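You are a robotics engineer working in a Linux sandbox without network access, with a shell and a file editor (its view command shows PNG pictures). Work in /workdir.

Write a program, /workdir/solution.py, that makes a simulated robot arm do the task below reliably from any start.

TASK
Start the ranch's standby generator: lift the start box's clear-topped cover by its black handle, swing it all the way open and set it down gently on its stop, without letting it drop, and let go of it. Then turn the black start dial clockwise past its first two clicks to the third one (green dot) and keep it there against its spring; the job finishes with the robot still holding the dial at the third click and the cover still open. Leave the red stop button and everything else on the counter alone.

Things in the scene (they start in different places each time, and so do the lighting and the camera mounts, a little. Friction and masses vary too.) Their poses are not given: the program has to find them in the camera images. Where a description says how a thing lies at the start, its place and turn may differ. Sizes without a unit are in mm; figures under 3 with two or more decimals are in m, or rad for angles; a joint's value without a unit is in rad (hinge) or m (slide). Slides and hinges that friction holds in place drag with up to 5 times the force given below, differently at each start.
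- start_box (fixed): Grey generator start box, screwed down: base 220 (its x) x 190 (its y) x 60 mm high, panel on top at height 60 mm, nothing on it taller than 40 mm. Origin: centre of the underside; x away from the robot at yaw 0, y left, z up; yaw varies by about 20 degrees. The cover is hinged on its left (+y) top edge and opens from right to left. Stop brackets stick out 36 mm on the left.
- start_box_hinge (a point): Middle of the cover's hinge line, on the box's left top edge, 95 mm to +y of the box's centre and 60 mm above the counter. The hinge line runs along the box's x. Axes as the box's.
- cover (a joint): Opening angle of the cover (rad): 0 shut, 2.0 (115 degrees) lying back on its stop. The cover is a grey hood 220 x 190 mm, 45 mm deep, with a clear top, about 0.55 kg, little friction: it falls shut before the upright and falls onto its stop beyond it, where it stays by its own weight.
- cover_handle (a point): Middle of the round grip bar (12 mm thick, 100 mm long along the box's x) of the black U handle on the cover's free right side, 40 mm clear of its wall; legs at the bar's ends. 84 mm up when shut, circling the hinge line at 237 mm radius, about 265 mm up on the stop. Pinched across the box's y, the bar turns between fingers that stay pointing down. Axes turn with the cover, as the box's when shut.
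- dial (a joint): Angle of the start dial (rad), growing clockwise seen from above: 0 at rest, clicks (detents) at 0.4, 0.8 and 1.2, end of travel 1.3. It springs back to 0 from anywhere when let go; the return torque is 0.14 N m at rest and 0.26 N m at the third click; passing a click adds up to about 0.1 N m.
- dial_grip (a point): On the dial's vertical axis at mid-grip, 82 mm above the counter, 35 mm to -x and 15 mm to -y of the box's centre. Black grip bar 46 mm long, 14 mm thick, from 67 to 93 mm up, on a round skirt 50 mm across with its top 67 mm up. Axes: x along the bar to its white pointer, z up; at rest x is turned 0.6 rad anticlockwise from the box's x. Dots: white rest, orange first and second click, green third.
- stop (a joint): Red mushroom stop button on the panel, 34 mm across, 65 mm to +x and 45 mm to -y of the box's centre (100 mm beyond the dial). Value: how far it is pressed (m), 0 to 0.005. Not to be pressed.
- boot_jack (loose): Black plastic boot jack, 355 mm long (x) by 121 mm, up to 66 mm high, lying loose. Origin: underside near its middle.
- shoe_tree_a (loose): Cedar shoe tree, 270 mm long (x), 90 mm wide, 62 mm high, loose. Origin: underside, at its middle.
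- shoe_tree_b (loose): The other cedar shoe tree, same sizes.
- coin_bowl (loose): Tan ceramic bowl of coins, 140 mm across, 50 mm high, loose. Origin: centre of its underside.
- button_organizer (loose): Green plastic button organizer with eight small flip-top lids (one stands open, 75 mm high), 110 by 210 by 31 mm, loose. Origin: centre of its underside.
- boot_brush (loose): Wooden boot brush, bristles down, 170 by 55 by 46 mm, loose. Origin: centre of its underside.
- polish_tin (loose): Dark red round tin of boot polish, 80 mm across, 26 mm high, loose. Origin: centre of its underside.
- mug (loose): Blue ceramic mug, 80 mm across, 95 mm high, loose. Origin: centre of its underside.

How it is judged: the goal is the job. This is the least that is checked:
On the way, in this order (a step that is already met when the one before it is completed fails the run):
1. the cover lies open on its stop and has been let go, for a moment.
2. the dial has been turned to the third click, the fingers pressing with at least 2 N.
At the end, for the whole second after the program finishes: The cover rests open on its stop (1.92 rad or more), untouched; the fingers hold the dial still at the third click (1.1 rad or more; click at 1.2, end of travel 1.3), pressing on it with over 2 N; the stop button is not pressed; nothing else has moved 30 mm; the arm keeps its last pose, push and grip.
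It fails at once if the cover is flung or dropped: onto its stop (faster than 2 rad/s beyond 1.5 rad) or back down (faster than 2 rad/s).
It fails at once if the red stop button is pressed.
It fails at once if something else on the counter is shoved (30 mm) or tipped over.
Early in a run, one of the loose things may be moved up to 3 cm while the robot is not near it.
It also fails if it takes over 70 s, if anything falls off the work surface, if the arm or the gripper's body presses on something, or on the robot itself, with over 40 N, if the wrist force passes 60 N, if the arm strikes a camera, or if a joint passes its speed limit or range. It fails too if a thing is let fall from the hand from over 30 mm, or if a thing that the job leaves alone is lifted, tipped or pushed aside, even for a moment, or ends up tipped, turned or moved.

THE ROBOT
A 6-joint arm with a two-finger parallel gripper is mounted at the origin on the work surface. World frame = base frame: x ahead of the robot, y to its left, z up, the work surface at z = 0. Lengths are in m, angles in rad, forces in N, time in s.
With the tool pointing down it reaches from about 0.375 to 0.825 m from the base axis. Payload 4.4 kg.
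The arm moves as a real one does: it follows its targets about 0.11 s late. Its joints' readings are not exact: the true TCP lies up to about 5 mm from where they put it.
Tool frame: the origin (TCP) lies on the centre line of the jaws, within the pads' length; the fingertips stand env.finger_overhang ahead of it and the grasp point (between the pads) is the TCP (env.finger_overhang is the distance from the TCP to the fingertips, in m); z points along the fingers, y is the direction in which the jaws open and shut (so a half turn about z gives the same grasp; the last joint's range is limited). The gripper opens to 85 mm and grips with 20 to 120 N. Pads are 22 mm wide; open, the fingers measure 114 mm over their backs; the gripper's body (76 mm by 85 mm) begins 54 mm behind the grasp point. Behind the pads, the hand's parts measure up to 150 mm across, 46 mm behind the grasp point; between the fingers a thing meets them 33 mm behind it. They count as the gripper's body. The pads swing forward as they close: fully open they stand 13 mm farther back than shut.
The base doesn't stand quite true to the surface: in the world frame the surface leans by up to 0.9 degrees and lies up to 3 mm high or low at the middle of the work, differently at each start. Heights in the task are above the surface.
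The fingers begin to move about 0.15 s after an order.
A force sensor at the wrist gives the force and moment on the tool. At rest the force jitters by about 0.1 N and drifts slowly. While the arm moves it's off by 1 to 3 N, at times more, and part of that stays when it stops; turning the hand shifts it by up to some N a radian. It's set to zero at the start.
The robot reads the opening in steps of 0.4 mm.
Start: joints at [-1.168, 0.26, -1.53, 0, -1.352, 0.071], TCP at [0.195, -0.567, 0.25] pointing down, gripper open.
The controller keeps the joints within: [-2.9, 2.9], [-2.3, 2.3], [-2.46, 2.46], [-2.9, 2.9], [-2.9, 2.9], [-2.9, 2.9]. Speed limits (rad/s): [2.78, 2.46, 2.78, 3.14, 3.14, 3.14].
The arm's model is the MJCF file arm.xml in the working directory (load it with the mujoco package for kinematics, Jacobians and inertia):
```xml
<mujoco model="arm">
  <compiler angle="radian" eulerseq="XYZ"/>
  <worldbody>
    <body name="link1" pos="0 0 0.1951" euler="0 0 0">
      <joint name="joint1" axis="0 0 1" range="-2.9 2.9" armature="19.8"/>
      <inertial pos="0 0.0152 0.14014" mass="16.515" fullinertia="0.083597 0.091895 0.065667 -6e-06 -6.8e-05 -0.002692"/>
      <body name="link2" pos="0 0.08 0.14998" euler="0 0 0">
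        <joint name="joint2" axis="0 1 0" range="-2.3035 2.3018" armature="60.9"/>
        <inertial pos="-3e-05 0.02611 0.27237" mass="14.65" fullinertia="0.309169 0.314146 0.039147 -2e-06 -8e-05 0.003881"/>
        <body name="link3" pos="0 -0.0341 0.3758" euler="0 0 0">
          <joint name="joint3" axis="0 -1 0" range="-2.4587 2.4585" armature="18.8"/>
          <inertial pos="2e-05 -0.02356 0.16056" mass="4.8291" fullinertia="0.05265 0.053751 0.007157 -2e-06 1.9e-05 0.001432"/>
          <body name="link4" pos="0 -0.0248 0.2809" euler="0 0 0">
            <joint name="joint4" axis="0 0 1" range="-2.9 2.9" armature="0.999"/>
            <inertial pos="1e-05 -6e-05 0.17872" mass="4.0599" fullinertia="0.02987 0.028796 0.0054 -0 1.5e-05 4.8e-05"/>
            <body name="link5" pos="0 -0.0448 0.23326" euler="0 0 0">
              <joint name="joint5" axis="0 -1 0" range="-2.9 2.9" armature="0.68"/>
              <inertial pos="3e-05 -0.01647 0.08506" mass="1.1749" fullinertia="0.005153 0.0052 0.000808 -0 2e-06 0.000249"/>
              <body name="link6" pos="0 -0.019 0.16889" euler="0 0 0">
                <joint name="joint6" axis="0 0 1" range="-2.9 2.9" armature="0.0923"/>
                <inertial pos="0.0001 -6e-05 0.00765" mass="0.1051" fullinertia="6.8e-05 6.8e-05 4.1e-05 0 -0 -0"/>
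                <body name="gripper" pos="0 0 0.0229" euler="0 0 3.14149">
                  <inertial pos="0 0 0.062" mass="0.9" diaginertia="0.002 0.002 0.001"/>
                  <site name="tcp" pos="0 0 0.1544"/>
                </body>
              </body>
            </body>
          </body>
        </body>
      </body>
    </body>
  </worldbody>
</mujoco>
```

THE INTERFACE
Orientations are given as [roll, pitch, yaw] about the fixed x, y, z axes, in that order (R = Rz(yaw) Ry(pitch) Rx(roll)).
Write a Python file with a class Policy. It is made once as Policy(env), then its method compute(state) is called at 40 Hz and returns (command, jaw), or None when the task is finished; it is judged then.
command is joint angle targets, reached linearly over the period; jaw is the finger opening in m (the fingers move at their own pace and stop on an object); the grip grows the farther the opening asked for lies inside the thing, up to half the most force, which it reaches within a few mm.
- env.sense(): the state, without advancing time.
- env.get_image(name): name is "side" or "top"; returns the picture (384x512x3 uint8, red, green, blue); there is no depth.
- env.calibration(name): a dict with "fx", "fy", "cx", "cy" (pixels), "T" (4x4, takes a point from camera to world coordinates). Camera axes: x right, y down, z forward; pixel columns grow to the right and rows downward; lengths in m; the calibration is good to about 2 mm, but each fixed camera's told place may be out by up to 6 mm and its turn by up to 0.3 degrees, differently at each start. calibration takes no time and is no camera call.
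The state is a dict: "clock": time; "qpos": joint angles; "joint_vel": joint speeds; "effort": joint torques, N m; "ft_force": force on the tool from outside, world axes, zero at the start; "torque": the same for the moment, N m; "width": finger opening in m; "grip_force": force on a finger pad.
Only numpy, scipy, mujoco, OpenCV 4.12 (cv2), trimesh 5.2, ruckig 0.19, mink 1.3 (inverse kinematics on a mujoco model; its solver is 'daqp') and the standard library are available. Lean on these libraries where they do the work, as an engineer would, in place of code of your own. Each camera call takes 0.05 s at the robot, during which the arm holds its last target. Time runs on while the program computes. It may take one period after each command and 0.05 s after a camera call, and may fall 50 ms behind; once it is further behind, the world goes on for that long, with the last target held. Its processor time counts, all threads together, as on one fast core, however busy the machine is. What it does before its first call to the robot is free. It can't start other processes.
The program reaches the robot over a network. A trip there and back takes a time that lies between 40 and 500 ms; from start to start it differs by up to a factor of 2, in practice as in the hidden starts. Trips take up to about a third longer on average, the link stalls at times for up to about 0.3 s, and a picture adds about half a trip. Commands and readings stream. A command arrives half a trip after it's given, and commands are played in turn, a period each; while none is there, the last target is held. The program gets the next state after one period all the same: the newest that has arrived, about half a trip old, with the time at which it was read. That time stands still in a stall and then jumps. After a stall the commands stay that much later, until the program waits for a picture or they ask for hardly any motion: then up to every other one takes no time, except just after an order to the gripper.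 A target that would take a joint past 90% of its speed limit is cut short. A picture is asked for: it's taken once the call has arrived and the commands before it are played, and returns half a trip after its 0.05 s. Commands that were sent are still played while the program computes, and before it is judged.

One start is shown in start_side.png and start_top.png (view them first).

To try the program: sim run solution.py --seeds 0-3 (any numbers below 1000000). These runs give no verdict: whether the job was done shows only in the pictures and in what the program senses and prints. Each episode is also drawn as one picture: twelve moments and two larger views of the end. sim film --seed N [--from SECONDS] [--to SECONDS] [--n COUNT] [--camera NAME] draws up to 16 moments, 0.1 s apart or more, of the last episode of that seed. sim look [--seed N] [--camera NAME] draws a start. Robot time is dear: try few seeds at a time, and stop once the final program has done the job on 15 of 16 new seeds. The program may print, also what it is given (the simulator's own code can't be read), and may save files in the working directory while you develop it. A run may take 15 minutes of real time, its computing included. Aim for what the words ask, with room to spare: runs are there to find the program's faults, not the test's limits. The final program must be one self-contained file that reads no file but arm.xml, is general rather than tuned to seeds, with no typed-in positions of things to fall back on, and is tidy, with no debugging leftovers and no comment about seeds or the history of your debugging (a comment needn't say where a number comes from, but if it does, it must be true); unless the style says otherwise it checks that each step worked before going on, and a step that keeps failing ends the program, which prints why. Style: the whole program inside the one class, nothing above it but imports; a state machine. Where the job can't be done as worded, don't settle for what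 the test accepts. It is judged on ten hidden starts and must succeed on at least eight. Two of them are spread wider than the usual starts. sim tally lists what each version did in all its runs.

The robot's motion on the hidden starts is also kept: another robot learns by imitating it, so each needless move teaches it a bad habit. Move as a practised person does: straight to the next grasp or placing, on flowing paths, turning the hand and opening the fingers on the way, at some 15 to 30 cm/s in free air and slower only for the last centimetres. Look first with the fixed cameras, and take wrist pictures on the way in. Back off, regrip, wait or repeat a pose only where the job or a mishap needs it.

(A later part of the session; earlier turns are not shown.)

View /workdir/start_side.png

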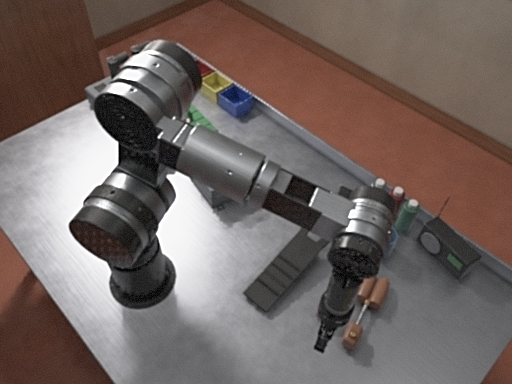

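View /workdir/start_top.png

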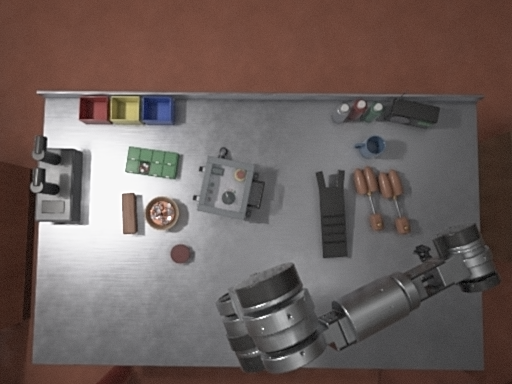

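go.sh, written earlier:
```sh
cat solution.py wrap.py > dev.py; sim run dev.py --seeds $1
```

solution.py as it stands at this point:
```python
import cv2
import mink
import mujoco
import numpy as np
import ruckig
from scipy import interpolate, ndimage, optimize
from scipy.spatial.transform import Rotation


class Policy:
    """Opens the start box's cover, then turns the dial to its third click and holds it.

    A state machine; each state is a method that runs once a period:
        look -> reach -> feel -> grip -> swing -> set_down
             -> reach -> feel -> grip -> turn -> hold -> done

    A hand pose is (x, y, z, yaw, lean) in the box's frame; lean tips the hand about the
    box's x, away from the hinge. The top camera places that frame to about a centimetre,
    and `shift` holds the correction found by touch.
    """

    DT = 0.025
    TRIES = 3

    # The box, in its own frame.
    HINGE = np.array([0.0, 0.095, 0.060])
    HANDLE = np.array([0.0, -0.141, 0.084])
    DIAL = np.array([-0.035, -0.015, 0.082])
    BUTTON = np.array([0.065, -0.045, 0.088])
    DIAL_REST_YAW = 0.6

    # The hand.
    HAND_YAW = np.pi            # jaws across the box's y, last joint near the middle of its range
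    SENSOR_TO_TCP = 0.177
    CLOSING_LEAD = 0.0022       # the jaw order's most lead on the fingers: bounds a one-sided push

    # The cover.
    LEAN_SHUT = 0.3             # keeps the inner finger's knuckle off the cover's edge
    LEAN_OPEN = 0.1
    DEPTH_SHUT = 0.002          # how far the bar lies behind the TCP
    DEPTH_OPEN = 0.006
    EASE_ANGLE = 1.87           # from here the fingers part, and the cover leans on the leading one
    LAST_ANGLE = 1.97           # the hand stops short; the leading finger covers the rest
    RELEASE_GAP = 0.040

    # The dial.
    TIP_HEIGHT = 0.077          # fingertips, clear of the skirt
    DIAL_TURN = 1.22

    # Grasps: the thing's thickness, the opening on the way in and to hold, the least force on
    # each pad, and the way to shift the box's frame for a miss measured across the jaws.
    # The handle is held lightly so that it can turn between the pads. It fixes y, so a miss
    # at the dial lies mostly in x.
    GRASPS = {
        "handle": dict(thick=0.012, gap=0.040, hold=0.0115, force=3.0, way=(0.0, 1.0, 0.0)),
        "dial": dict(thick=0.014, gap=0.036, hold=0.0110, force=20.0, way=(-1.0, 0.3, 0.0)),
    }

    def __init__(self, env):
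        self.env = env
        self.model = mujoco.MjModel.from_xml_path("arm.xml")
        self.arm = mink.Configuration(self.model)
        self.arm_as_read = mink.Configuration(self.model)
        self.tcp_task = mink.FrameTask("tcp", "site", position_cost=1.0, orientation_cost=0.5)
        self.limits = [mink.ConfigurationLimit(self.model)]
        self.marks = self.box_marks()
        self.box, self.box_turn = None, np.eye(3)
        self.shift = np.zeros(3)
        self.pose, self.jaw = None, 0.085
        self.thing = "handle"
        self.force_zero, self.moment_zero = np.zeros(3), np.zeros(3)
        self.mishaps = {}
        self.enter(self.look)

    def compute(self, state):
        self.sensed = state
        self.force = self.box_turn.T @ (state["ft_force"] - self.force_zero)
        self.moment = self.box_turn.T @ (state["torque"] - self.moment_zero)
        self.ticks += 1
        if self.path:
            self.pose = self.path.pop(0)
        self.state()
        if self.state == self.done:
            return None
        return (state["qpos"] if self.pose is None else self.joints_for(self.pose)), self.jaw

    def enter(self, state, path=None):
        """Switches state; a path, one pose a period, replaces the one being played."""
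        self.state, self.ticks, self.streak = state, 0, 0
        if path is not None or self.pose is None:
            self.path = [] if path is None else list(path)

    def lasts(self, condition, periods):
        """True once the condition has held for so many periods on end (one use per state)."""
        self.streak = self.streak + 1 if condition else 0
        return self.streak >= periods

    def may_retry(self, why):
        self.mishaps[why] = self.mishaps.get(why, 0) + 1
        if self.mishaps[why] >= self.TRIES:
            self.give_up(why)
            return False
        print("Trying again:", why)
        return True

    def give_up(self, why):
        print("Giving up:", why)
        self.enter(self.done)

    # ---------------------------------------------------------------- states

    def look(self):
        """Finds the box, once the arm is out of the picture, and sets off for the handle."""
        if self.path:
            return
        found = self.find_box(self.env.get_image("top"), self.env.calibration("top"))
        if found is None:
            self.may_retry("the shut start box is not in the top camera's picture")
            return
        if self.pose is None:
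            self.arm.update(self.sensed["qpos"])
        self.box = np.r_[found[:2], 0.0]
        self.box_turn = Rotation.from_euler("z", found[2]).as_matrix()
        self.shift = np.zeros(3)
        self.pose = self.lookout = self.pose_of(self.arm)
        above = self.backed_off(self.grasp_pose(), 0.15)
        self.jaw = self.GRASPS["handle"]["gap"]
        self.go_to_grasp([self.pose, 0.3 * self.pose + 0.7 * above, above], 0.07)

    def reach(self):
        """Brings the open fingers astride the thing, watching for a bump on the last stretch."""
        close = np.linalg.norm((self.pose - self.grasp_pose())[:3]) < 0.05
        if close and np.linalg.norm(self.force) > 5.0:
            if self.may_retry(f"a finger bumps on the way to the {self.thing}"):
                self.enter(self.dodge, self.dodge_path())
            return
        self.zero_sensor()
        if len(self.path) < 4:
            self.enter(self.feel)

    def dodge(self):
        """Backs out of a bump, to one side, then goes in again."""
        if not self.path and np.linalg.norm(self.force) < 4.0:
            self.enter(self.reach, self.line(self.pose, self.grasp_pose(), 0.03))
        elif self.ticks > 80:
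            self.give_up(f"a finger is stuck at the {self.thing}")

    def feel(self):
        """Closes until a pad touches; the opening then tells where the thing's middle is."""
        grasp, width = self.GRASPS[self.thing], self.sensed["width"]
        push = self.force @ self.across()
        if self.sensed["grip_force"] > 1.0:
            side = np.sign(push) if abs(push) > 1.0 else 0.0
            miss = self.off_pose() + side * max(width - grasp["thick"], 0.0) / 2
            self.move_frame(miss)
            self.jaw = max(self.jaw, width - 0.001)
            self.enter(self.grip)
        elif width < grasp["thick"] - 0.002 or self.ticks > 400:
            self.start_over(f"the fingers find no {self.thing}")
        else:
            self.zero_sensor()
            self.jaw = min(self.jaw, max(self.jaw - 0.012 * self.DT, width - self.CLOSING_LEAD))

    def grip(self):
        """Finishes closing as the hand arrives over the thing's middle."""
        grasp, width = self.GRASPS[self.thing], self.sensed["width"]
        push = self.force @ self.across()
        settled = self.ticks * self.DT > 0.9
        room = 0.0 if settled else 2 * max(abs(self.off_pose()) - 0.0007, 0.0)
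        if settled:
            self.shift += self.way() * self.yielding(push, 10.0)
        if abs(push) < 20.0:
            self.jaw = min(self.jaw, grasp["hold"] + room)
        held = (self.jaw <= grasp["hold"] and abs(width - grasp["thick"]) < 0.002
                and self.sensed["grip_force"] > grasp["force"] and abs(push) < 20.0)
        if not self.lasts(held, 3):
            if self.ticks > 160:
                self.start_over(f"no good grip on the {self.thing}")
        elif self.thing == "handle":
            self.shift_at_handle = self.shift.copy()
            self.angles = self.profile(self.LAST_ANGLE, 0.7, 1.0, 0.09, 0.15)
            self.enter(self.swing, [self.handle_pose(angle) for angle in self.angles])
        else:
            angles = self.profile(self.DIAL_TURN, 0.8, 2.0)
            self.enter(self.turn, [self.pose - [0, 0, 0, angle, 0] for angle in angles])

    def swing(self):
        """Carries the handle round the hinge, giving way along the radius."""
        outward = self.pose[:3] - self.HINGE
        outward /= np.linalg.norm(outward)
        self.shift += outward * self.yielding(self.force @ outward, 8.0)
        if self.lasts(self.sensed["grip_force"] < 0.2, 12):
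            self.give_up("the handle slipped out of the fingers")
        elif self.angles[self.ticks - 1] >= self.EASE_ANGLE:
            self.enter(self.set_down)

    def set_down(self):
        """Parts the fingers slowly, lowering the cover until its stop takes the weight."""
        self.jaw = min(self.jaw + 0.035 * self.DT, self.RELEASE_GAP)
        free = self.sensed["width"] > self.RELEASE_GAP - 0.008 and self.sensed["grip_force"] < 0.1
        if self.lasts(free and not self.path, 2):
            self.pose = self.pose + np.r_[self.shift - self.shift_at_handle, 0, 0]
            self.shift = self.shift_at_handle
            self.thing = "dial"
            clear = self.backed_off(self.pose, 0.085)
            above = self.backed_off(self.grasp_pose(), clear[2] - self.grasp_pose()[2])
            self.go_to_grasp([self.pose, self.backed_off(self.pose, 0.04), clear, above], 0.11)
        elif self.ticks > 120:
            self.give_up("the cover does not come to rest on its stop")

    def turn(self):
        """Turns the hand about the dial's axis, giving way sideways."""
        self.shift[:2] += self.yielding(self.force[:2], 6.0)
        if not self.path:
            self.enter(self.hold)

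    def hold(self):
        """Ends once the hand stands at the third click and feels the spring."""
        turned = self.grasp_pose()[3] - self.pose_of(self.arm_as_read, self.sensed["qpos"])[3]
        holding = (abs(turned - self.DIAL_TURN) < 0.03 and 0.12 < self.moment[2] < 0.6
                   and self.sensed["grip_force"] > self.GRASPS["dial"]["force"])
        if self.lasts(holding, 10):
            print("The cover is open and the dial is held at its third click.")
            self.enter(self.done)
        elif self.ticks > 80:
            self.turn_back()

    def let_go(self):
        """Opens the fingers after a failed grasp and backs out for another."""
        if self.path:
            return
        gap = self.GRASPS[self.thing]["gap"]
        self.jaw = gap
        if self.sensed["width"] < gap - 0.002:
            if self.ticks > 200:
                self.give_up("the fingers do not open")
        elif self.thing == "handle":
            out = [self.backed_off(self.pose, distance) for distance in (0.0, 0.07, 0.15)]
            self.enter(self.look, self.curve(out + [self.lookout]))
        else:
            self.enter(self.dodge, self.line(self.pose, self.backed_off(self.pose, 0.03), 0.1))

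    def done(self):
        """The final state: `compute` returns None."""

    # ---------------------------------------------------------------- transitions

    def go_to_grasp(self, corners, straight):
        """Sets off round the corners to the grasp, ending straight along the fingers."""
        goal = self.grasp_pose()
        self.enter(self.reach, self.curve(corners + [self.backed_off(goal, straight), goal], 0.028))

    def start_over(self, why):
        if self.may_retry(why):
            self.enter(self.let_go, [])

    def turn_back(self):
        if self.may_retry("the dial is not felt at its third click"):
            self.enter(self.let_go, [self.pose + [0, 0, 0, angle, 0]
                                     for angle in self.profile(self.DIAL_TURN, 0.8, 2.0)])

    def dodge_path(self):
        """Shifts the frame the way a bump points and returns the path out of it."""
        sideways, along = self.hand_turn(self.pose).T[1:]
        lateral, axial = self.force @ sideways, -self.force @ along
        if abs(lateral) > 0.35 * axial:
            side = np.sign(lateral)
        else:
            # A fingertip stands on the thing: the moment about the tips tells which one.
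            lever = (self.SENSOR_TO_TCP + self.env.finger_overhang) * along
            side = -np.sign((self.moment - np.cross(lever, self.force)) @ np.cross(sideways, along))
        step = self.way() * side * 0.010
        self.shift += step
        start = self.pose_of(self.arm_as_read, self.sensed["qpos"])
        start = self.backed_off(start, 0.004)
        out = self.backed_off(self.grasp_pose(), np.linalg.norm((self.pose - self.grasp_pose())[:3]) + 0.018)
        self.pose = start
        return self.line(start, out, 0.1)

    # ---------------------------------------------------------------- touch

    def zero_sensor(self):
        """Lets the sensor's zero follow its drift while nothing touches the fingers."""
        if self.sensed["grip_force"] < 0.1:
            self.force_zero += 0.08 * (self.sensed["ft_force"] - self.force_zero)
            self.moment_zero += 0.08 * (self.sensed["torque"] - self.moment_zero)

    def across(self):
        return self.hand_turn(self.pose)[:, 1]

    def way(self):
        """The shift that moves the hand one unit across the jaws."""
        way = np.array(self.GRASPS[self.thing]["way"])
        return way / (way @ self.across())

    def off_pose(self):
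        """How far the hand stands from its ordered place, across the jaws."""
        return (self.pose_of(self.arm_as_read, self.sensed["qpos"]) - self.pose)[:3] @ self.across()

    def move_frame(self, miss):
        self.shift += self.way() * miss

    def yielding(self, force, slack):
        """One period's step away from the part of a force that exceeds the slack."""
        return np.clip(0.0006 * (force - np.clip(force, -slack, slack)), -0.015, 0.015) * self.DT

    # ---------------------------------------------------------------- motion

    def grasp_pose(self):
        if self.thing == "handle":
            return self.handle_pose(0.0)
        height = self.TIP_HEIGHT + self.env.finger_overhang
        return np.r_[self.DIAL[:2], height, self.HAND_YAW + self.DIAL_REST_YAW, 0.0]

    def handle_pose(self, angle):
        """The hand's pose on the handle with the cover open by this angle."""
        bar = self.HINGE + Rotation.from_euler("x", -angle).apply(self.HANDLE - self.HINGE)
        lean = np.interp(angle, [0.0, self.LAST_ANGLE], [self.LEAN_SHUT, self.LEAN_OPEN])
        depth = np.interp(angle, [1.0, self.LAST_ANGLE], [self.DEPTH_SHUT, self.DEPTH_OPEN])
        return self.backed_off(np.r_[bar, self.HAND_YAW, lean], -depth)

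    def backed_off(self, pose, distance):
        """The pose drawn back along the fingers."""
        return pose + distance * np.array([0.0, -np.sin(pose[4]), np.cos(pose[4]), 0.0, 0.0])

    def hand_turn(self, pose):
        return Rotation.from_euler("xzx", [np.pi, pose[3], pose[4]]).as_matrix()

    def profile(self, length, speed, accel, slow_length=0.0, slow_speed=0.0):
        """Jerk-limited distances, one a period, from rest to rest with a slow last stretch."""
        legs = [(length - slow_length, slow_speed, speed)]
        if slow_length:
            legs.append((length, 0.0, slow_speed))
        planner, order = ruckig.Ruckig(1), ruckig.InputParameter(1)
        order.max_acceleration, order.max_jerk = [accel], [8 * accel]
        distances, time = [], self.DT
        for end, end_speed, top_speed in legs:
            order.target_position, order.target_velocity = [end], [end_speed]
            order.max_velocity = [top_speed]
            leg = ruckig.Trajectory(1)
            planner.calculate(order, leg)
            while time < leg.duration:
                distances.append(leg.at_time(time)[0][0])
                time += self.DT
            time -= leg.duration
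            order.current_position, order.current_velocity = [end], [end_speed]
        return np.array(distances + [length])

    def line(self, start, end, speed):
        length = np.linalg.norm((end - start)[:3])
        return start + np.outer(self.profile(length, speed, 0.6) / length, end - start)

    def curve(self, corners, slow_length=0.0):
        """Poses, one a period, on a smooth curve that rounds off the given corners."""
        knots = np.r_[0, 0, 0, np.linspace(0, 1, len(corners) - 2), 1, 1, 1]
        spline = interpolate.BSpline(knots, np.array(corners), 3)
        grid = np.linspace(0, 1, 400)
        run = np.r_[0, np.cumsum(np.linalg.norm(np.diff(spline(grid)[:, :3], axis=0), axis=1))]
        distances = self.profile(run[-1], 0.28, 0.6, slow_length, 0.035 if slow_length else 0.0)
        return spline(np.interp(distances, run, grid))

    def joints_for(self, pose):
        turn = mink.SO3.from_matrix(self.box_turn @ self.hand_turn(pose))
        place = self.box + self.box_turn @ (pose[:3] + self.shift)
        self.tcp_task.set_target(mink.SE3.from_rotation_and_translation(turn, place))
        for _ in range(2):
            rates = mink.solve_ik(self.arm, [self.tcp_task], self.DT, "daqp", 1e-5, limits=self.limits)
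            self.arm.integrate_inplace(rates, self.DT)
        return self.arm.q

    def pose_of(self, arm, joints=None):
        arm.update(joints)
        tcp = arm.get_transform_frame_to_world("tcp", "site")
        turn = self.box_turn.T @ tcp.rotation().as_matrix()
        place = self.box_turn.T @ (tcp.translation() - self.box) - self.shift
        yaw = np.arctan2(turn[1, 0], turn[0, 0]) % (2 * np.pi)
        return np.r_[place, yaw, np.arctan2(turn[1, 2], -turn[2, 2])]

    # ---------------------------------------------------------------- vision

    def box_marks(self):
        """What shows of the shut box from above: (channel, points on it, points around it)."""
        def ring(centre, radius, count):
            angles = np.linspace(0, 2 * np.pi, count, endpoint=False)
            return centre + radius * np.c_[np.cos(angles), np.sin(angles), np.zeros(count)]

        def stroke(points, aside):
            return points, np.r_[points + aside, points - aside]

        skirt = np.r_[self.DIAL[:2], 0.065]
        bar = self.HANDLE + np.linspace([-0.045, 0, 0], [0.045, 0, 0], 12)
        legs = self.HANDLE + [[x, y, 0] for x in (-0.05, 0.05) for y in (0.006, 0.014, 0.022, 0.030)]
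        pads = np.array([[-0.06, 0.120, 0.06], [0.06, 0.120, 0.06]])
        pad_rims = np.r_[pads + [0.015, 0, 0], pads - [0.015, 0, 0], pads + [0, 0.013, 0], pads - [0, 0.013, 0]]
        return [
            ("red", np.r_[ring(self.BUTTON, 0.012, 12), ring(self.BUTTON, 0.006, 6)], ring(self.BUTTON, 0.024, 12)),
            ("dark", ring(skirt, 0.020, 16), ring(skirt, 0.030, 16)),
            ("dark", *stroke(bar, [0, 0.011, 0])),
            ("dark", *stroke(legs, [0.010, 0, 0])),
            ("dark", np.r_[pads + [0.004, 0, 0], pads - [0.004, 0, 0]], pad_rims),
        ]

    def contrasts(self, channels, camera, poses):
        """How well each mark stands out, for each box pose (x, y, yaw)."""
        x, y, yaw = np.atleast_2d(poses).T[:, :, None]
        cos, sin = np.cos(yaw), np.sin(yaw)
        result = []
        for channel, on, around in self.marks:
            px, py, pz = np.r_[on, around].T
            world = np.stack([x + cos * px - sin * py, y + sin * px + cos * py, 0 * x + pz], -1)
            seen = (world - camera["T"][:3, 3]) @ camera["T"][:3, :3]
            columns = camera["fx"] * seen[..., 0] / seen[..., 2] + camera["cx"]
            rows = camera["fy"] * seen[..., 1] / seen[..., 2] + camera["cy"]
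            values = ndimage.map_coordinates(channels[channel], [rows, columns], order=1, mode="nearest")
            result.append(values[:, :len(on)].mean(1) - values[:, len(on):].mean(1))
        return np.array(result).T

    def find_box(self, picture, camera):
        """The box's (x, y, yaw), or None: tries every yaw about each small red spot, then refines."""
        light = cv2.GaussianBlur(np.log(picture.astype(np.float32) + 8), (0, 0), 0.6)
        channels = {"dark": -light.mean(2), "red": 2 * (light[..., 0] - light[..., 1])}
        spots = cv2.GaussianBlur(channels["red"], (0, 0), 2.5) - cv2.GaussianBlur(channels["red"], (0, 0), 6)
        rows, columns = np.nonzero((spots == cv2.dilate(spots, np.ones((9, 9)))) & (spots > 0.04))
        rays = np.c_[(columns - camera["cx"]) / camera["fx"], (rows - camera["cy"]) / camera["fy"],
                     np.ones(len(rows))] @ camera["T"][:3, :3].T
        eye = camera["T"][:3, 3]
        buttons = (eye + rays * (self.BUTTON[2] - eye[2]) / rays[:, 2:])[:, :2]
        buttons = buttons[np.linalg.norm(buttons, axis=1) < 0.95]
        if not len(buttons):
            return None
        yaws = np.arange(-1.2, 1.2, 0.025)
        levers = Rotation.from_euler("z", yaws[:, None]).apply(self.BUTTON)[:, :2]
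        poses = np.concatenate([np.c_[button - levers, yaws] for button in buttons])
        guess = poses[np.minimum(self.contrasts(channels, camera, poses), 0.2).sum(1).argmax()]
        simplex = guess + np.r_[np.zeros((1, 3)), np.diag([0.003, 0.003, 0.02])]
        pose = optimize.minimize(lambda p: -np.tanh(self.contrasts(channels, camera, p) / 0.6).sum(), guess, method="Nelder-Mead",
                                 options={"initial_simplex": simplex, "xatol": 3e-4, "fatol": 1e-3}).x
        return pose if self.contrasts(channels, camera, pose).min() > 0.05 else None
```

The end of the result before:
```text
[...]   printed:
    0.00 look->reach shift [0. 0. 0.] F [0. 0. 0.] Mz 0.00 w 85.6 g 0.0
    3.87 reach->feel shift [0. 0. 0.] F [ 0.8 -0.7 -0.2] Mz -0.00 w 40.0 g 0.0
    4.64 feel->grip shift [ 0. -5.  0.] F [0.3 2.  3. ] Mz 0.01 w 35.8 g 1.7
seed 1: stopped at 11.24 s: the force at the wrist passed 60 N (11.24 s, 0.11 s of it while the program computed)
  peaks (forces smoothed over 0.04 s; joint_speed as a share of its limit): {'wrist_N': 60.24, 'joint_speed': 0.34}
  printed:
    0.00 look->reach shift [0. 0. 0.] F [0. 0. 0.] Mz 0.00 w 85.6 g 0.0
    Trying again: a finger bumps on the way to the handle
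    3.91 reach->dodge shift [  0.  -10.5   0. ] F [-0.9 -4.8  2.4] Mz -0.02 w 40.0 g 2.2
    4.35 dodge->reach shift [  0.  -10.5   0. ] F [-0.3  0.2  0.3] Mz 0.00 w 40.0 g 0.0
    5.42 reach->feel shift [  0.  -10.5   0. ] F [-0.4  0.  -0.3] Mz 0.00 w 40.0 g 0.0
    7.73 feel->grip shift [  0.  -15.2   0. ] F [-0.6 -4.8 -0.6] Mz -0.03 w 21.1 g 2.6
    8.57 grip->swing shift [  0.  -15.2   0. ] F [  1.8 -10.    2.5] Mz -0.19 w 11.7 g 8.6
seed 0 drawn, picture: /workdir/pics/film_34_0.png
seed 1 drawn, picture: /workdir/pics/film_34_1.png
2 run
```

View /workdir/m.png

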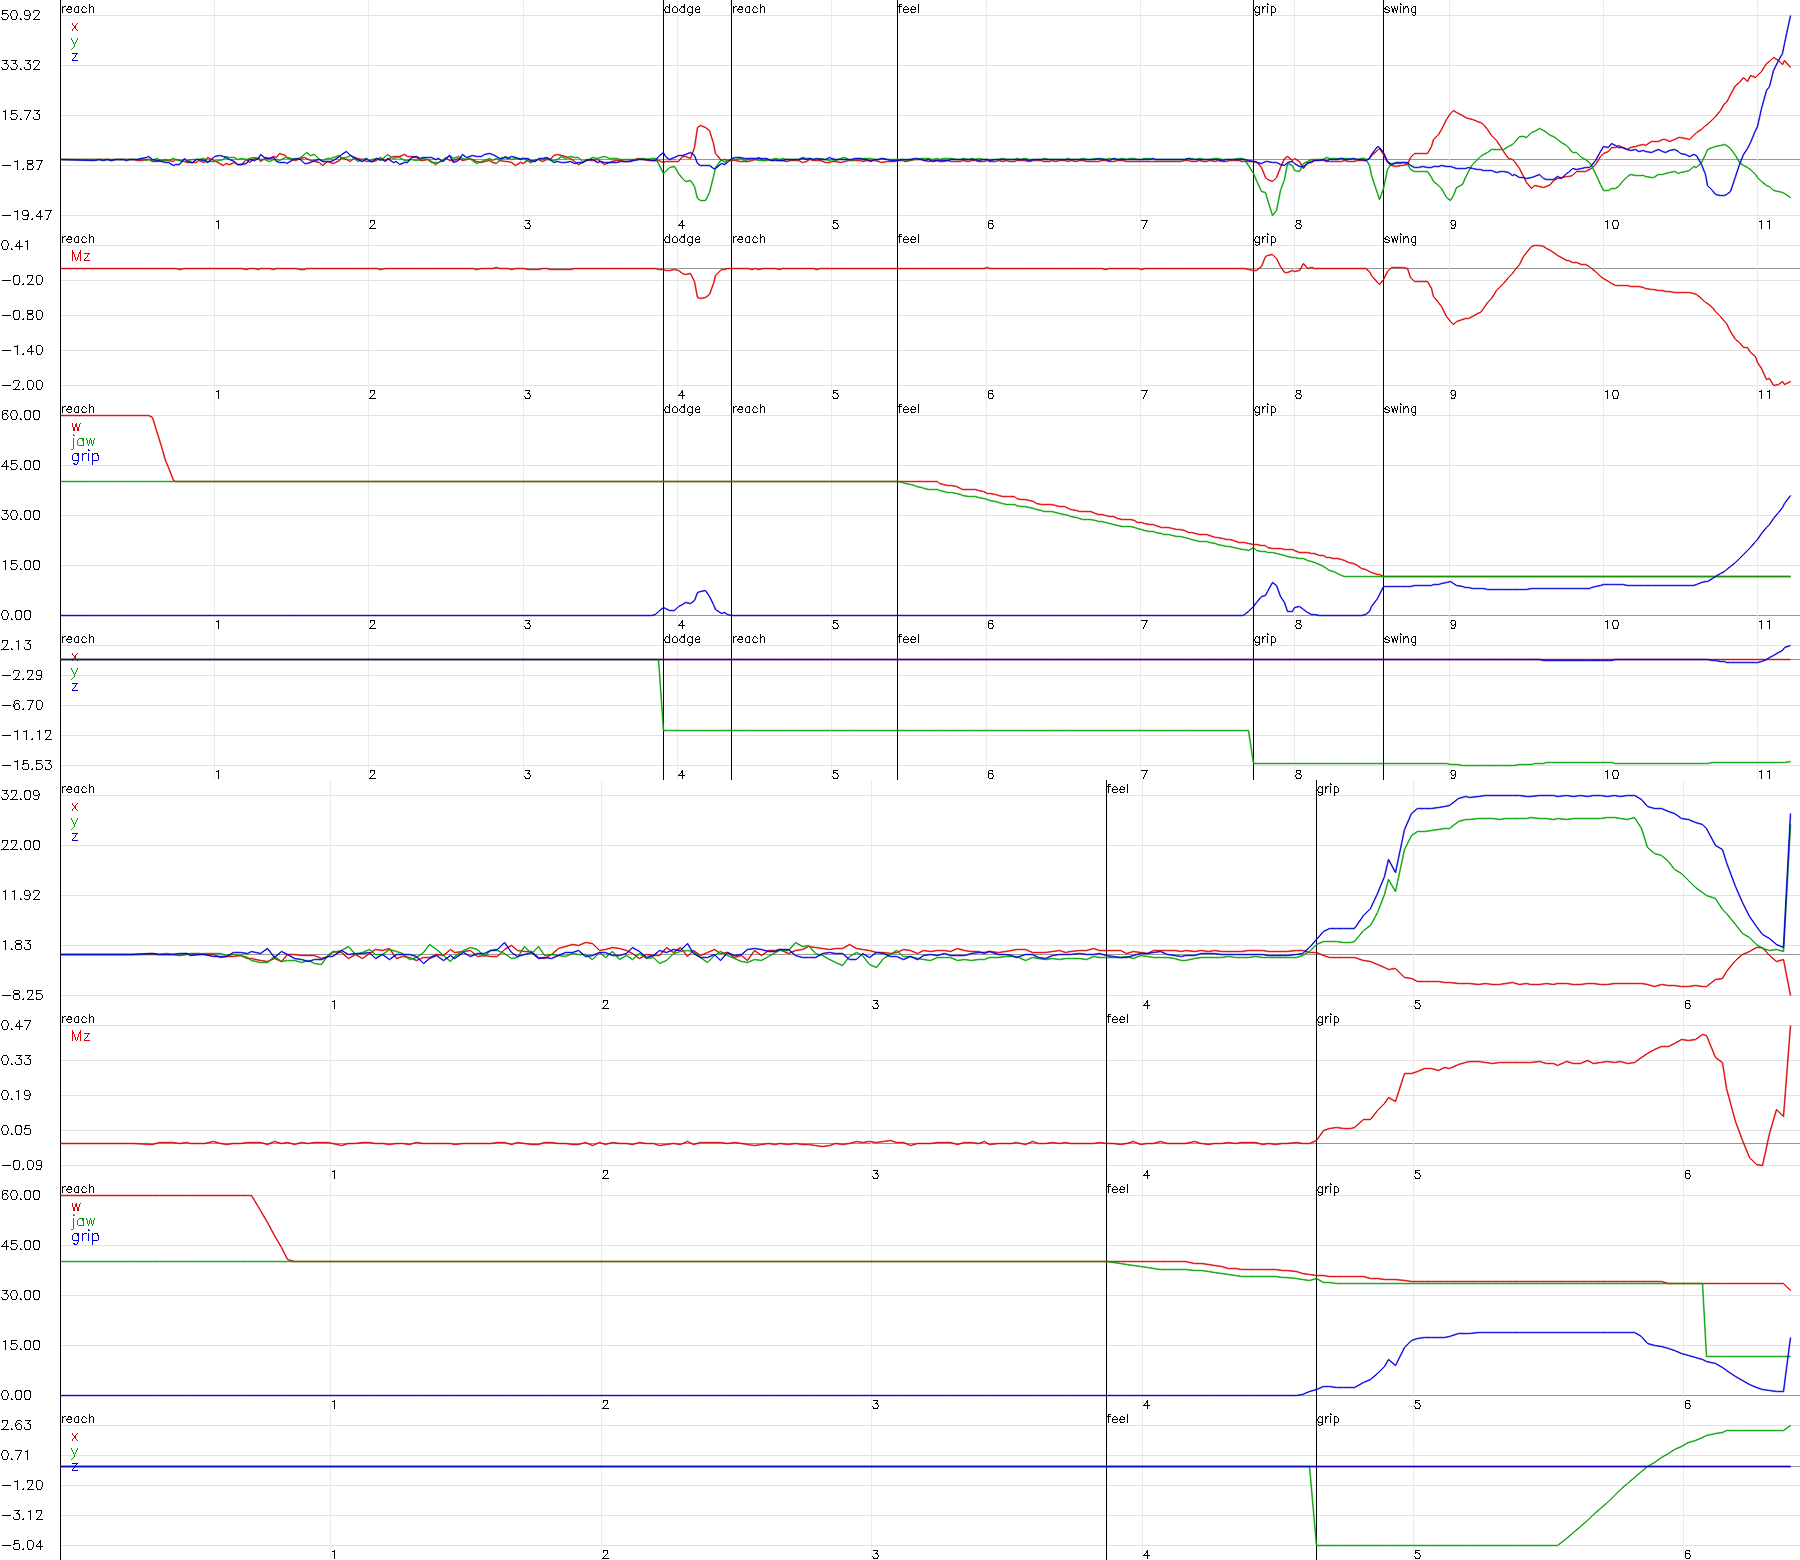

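```bash
cd /workdir; cat > ed.py <<'E'
class Ed:
    def __init__(s,f='solution.py'): s.f=f;s.t=open(f).read()
    def __call__(s,a,b):
        assert a in s.t,a
        s.t=s.t.replace(a,b);open(s.f,'w').write(s.t)
E
python - <<'E'
from ed import Ed
R=Ed()
R("    HAND_YAW = np.pi            # jaws across the box's y, last joint near the middle of its range\n","")
R("self.HAND_YAW + self.DIAL","self.DIAL");R("self.HAND_YAW, lean","0.0, lean")
R("        yaw = np.arctan2(turn[1, 0], turn[0, 0]) % (2 * np.pi)\n","")
R("np.r_[place, yaw, ","np.r_[place, np.arctan2(turn[1, 0], turn[0, 0]), ")
R('''        settled = self.ticks * self.DT > 0.9
        room = 0.0 if settled else 2 * max(abs(self.off_pose()) - 0.0007, 0.0)
        if settled:
            self.shift += self.way() * self.yielding(push, 10.0)
        if abs(push) < 20.0:
            self.jaw = min(self.jaw, grasp["hold"] + room)
''','''        if self.ticks < 32:
            wanted = grasp["hold"] + 2 * max(abs(self.off_pose()) - 0.0005, 0.0)
        else:
            # The hand has had time to arrive: what is left of the miss is taken up by feel.
            wanted = max(grasp["hold"], width - self.CLOSING_LEAD)
            self.shift += self.way() * self.yielding(push, 10.0)
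        if abs(push) < 15.0:
            self.jaw = min(self.jaw, wanted)
''')
R('''            self.move_frame(miss)
''','''            self.shift += self.way() * miss
''')
R('''    def move_frame(self, miss):
        self.shift += self.way() * miss

''','')
E
sh go.sh 0-3; python plot.py -2 -1
```

View /workdir/m.png

```text
seed 0: ran (24.82 s, 0.12 s of it while the program computed)
  peaks (forces smoothed over 0.04 s; joint_speed as a share of its limit): {'wrist_N': 48.04, 'joint_speed': 0.33}
  printed:
    0.00 look->reach shift [0. 0. 0.] F [0. 0. 0.] Mz 0.00 w 85.6 g 0.0
    3.87 reach->feel shift [0. 0. 0.] F [-0.2 -0.1 -0.1] Mz 0.01 w 40.0 g 0.0
    6.59 feel->grip shift [ 0.  -5.3  0. ] F [-0.5 -3.2 -0.3] Mz 0.01 w 22.2 g 1.4
    7.57 grip->swing shift [ 0.  -5.3  0. ] F [ 3.4 -4.3 -2.5] Mz -0.18 w 11.7 g 7.6
    10.86 swing->set_down shift [ 0.  -9.3 10.2] F [ 3.   7.  21.9] Mz -0.09 w 11.7 g 10.4
    11.79 set_down->reach shift [ 0.  -5.3  0. ] F [-0.4 -0.3 -0.1] Mz -0.00 w 33.2 g 0.0
    14.74 reach->feel shift [ 0.  -5.3  0. ] F [-0.6 -0.8 -0.2] Mz 0.01 w 40.0 g 0.0
    18.29 feel->grip shift [-2.1 -4.6  0. ] F [-2.   1.6  1.2] Mz 0.01 w 17.3 g 1.2
    20.97 grip->turn shift [-3.2 -4.3  0. ] F [ 30.1   2.1 -27.9] Mz 0.00 w 12.4 g 56.7
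    23.04 turn->hold shift [ 0.2 -4.4  0. ] F [ 16.4 -14.    3.7] Mz 0.21 w 12.4 g 61.5
    The cover is open and the dial is held at its third click.
    peaks {'look': 0, 'reach': 3, 'feel': 3, 'grip': 48, 'swing': 35, 'set_down': 23, 'turn': 44, 'hold': 46}
    box [0.523 0.076 0.   ] -0.341
seed 1: ran (23.13 s, 0.08 s of it while the program computed)
  peaks (forces smoothed over 0.04 s; joint_speed as a share of its limit): {'wrist_N': 46.32, 'joint_speed': 0.39}
  printed:
    0.00 look->reach shift [0. 0. 0.] F [0. 0. 0.] Mz 0.00 w 85.6 g 0.0
    Trying again: a finger bumps on the way to the handle
    3.86 reach->dodge shift [  0.  -10.5   0. ] F [ 0.3 -5.6  3.9] Mz 0.00 w 40.0 g 2.8
    4.31 dodge->reach shift [  0.  -10.5   0. ] F [ 0.7  0.2 -0.3] Mz 0.01 w 40.0 g 0.0
    5.42 reach->feel shift [  0.  -10.5   0. ] F [ 0.3  0.2 -0.3] Mz 0.01 w 40.0 g 0.0
    7.73 feel->grip shift [  0.  -15.2   0. ] F [ 0.2 -4.6 -0.5] Mz -0.02 w 21.1 g 2.6
    8.57 grip->swing shift [  0.  -15.3   0. ] F [  4.2 -14.2   4.5] Mz -0.24 w 11.7 g 6.6
    11.88 swing->set_down shift [  0.  -15.4  -0.4] F [5.  1.8 1.5] Mz -0.25 w 11.7 g 9.1
    12.73 set_down->reach shift [  0.  -15.3   0. ] F [0.1 0.4 0.4] Mz 0.01 w 33.2 g 0.0
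    15.66 reach->feel shift [  0.  -15.3   0. ] F [ 0.2  1.1 -0.2] Mz 0.01 w 40.0 g 0.0
    19.30 feel->grip shift [ -0.  -15.3   0. ] F [ 1.1 -1.1  0.4] Mz -0.01 w 14.3 g 1.1
    19.45 grip->turn shift [ -0.  -15.3   0. ] F [ 0.7 -2.5  7.9] Mz -0.28 w 13.6 g 25.5
    21.53 turn->hold shift [ 1.  -8.4  0. ] F [13.7  8.4 -7.7] Mz 0.31 w 12.4 g 59.5
    The cover is open and the dial is held at its third click.
    peaks {'look': 0, 'reach': 7, 'dodge': 20, 'feel': 5, 'grip': 20, 'swing': 22, 'set_down': 8, 'turn': 47, 'hold': 18}
    box [0.467 0.171 0.   ] 0.461
seed 2: ran (23.62 s, 0.15 s of it while the program computed)
  peaks (forces smoothed over 0.04 s; joint_speed as a share of its limit): {'wrist_N': 57.35, 'joint_speed': 0.35}
  printed:
    0.00 look->reach shift [0. 0. 0.] F [0. 0. 0.] Mz 0.00 w 85.6 g 0.0
    3.58 reach->feel shift [0. 0. 0.] F [ 0.1 -0.   0.2] Mz 0.00 w 40.0 g 0.0
    5.36 feel->grip shift [ 0.  -7.6  0. ] F [-0.1 -3.6 -0. ] Mz -0.01 w 26.4 g 1.8
    6.36 grip->swing shift [ 0.  -7.7  0. ] F [ -2.4 -14.6   7.6] Mz 0.10 w 12.1 g 5.9
    9.62 swing->set_down shift [  0.  -11.2   7.5] F [ 9.2  6.2 17.2] Mz -0.28 w 11.7 g 9.8
    10.60 set_down->reach shift [ 0.  -7.7  0. ] F [-0.2  0.2  0.1] Mz -0.00 w 32.8 g 0.0
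    13.56 reach->feel shift [ 0.  -7.7  0. ] F [-0.1  0.2  0.2] Mz 0.00 w 40.0 g 0.0
    16.46 feel->grip shift [-5.5 -6.   0. ] F [-1.6  1.9  1.2] Mz -0.01 w 23.0 g 1.1
    19.83 grip->turn shift [-10.9  -4.4   0. ] F [  3.1  17.7 -19.6] Mz -0.08 w 12.8 g 46.4
    21.91 turn->hold shift [-7.4 -2.9  0. ] F [ 37.  -13.  -40.8] Mz 0.22 w 12.4 g 58.5
    The cover is open and the dial is held at its third click.
    peaks {'look': 0, 'reach': 3, 'feel': 4, 'grip': 45, 'swing': 30, 'set_down': 23, 'turn': 58, 'hold': 58}
    box [ 0.56  -0.052  0.   ] -0.288
seed 3: ran (23.29 s, 0.14 s of it while the program computed)
  peaks (forces smoothed over 0.04 s; joint_speed as a share of its limit): {'wrist_N': 27.22, 'joint_speed': 0.38}
  printed:
    0.00 look->reach shift [0. 0. 0.] F [0. 0. 0.] Mz 0.00 w 85.6 g 0.0
    3.81 reach->feel shift [0. 0. 0.] F [0.4 0.3 0. ] Mz -0.00 w 40.0 g 0.0
    6.98 feel->grip shift [0.  1.8 0. ] F [-0.6  6.3  3.5] Mz 0.00 w 15.1 g 3.4
    8.32 grip->swing shift [0.  3.8 0. ] F [-1.4 -9.6 -2.2] Mz 0.03 w 12.1 g 4.9
    11.62 swing->set_down shift [0.  2.5 0.5] F [12.2  1.6  1.3] Mz -0.37 w 11.7 g 8.7
    12.55 set_down->reach shift [0.  3.8 0. ] F [-0.3 -0.2 -0. ] Mz 0.00 w 32.8 g 0.0
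    15.47 reach->feel shift [0.  3.8 0. ] F [-0.2  0.  -0.3] Mz -0.01 w 40.0 g 0.0
    19.18 feel->grip shift [1.  3.5 0. ] F [ 2.  -3.9  0.8] Mz -0.04 w 16.2 g 2.1
    19.57 grip->turn shift [1.  3.5 0. ] F [ 4.4 -3.7 13.1] Mz -0.26 w 12.8 g 51.4
    21.66 turn->hold shift [2.4 7.8 0. ] F [11.9 17.5 17.1] Mz 0.27 w 12.4 g 59.0
    The cover is open and the dial is held at its third click.
    peaks {'look': 0, 'reach': 3, 'feel': 7, 'grip': 27, 'swing': 24, 'set_down': 13, 'turn': 27, 'hold': 27}
    box [ 0.563 -0.054  0.   ] 0.242
seed 0 drawn, picture: /workdir/pics/film_38_0.png
seed 1 drawn, picture: /workdir/pics/film_38_1.png
seed 2 drawn, picture: /workdir/pics/film_38_2.png
seed 3 drawn, picture: /workdir/pics/film_38_3.png
4 run
```

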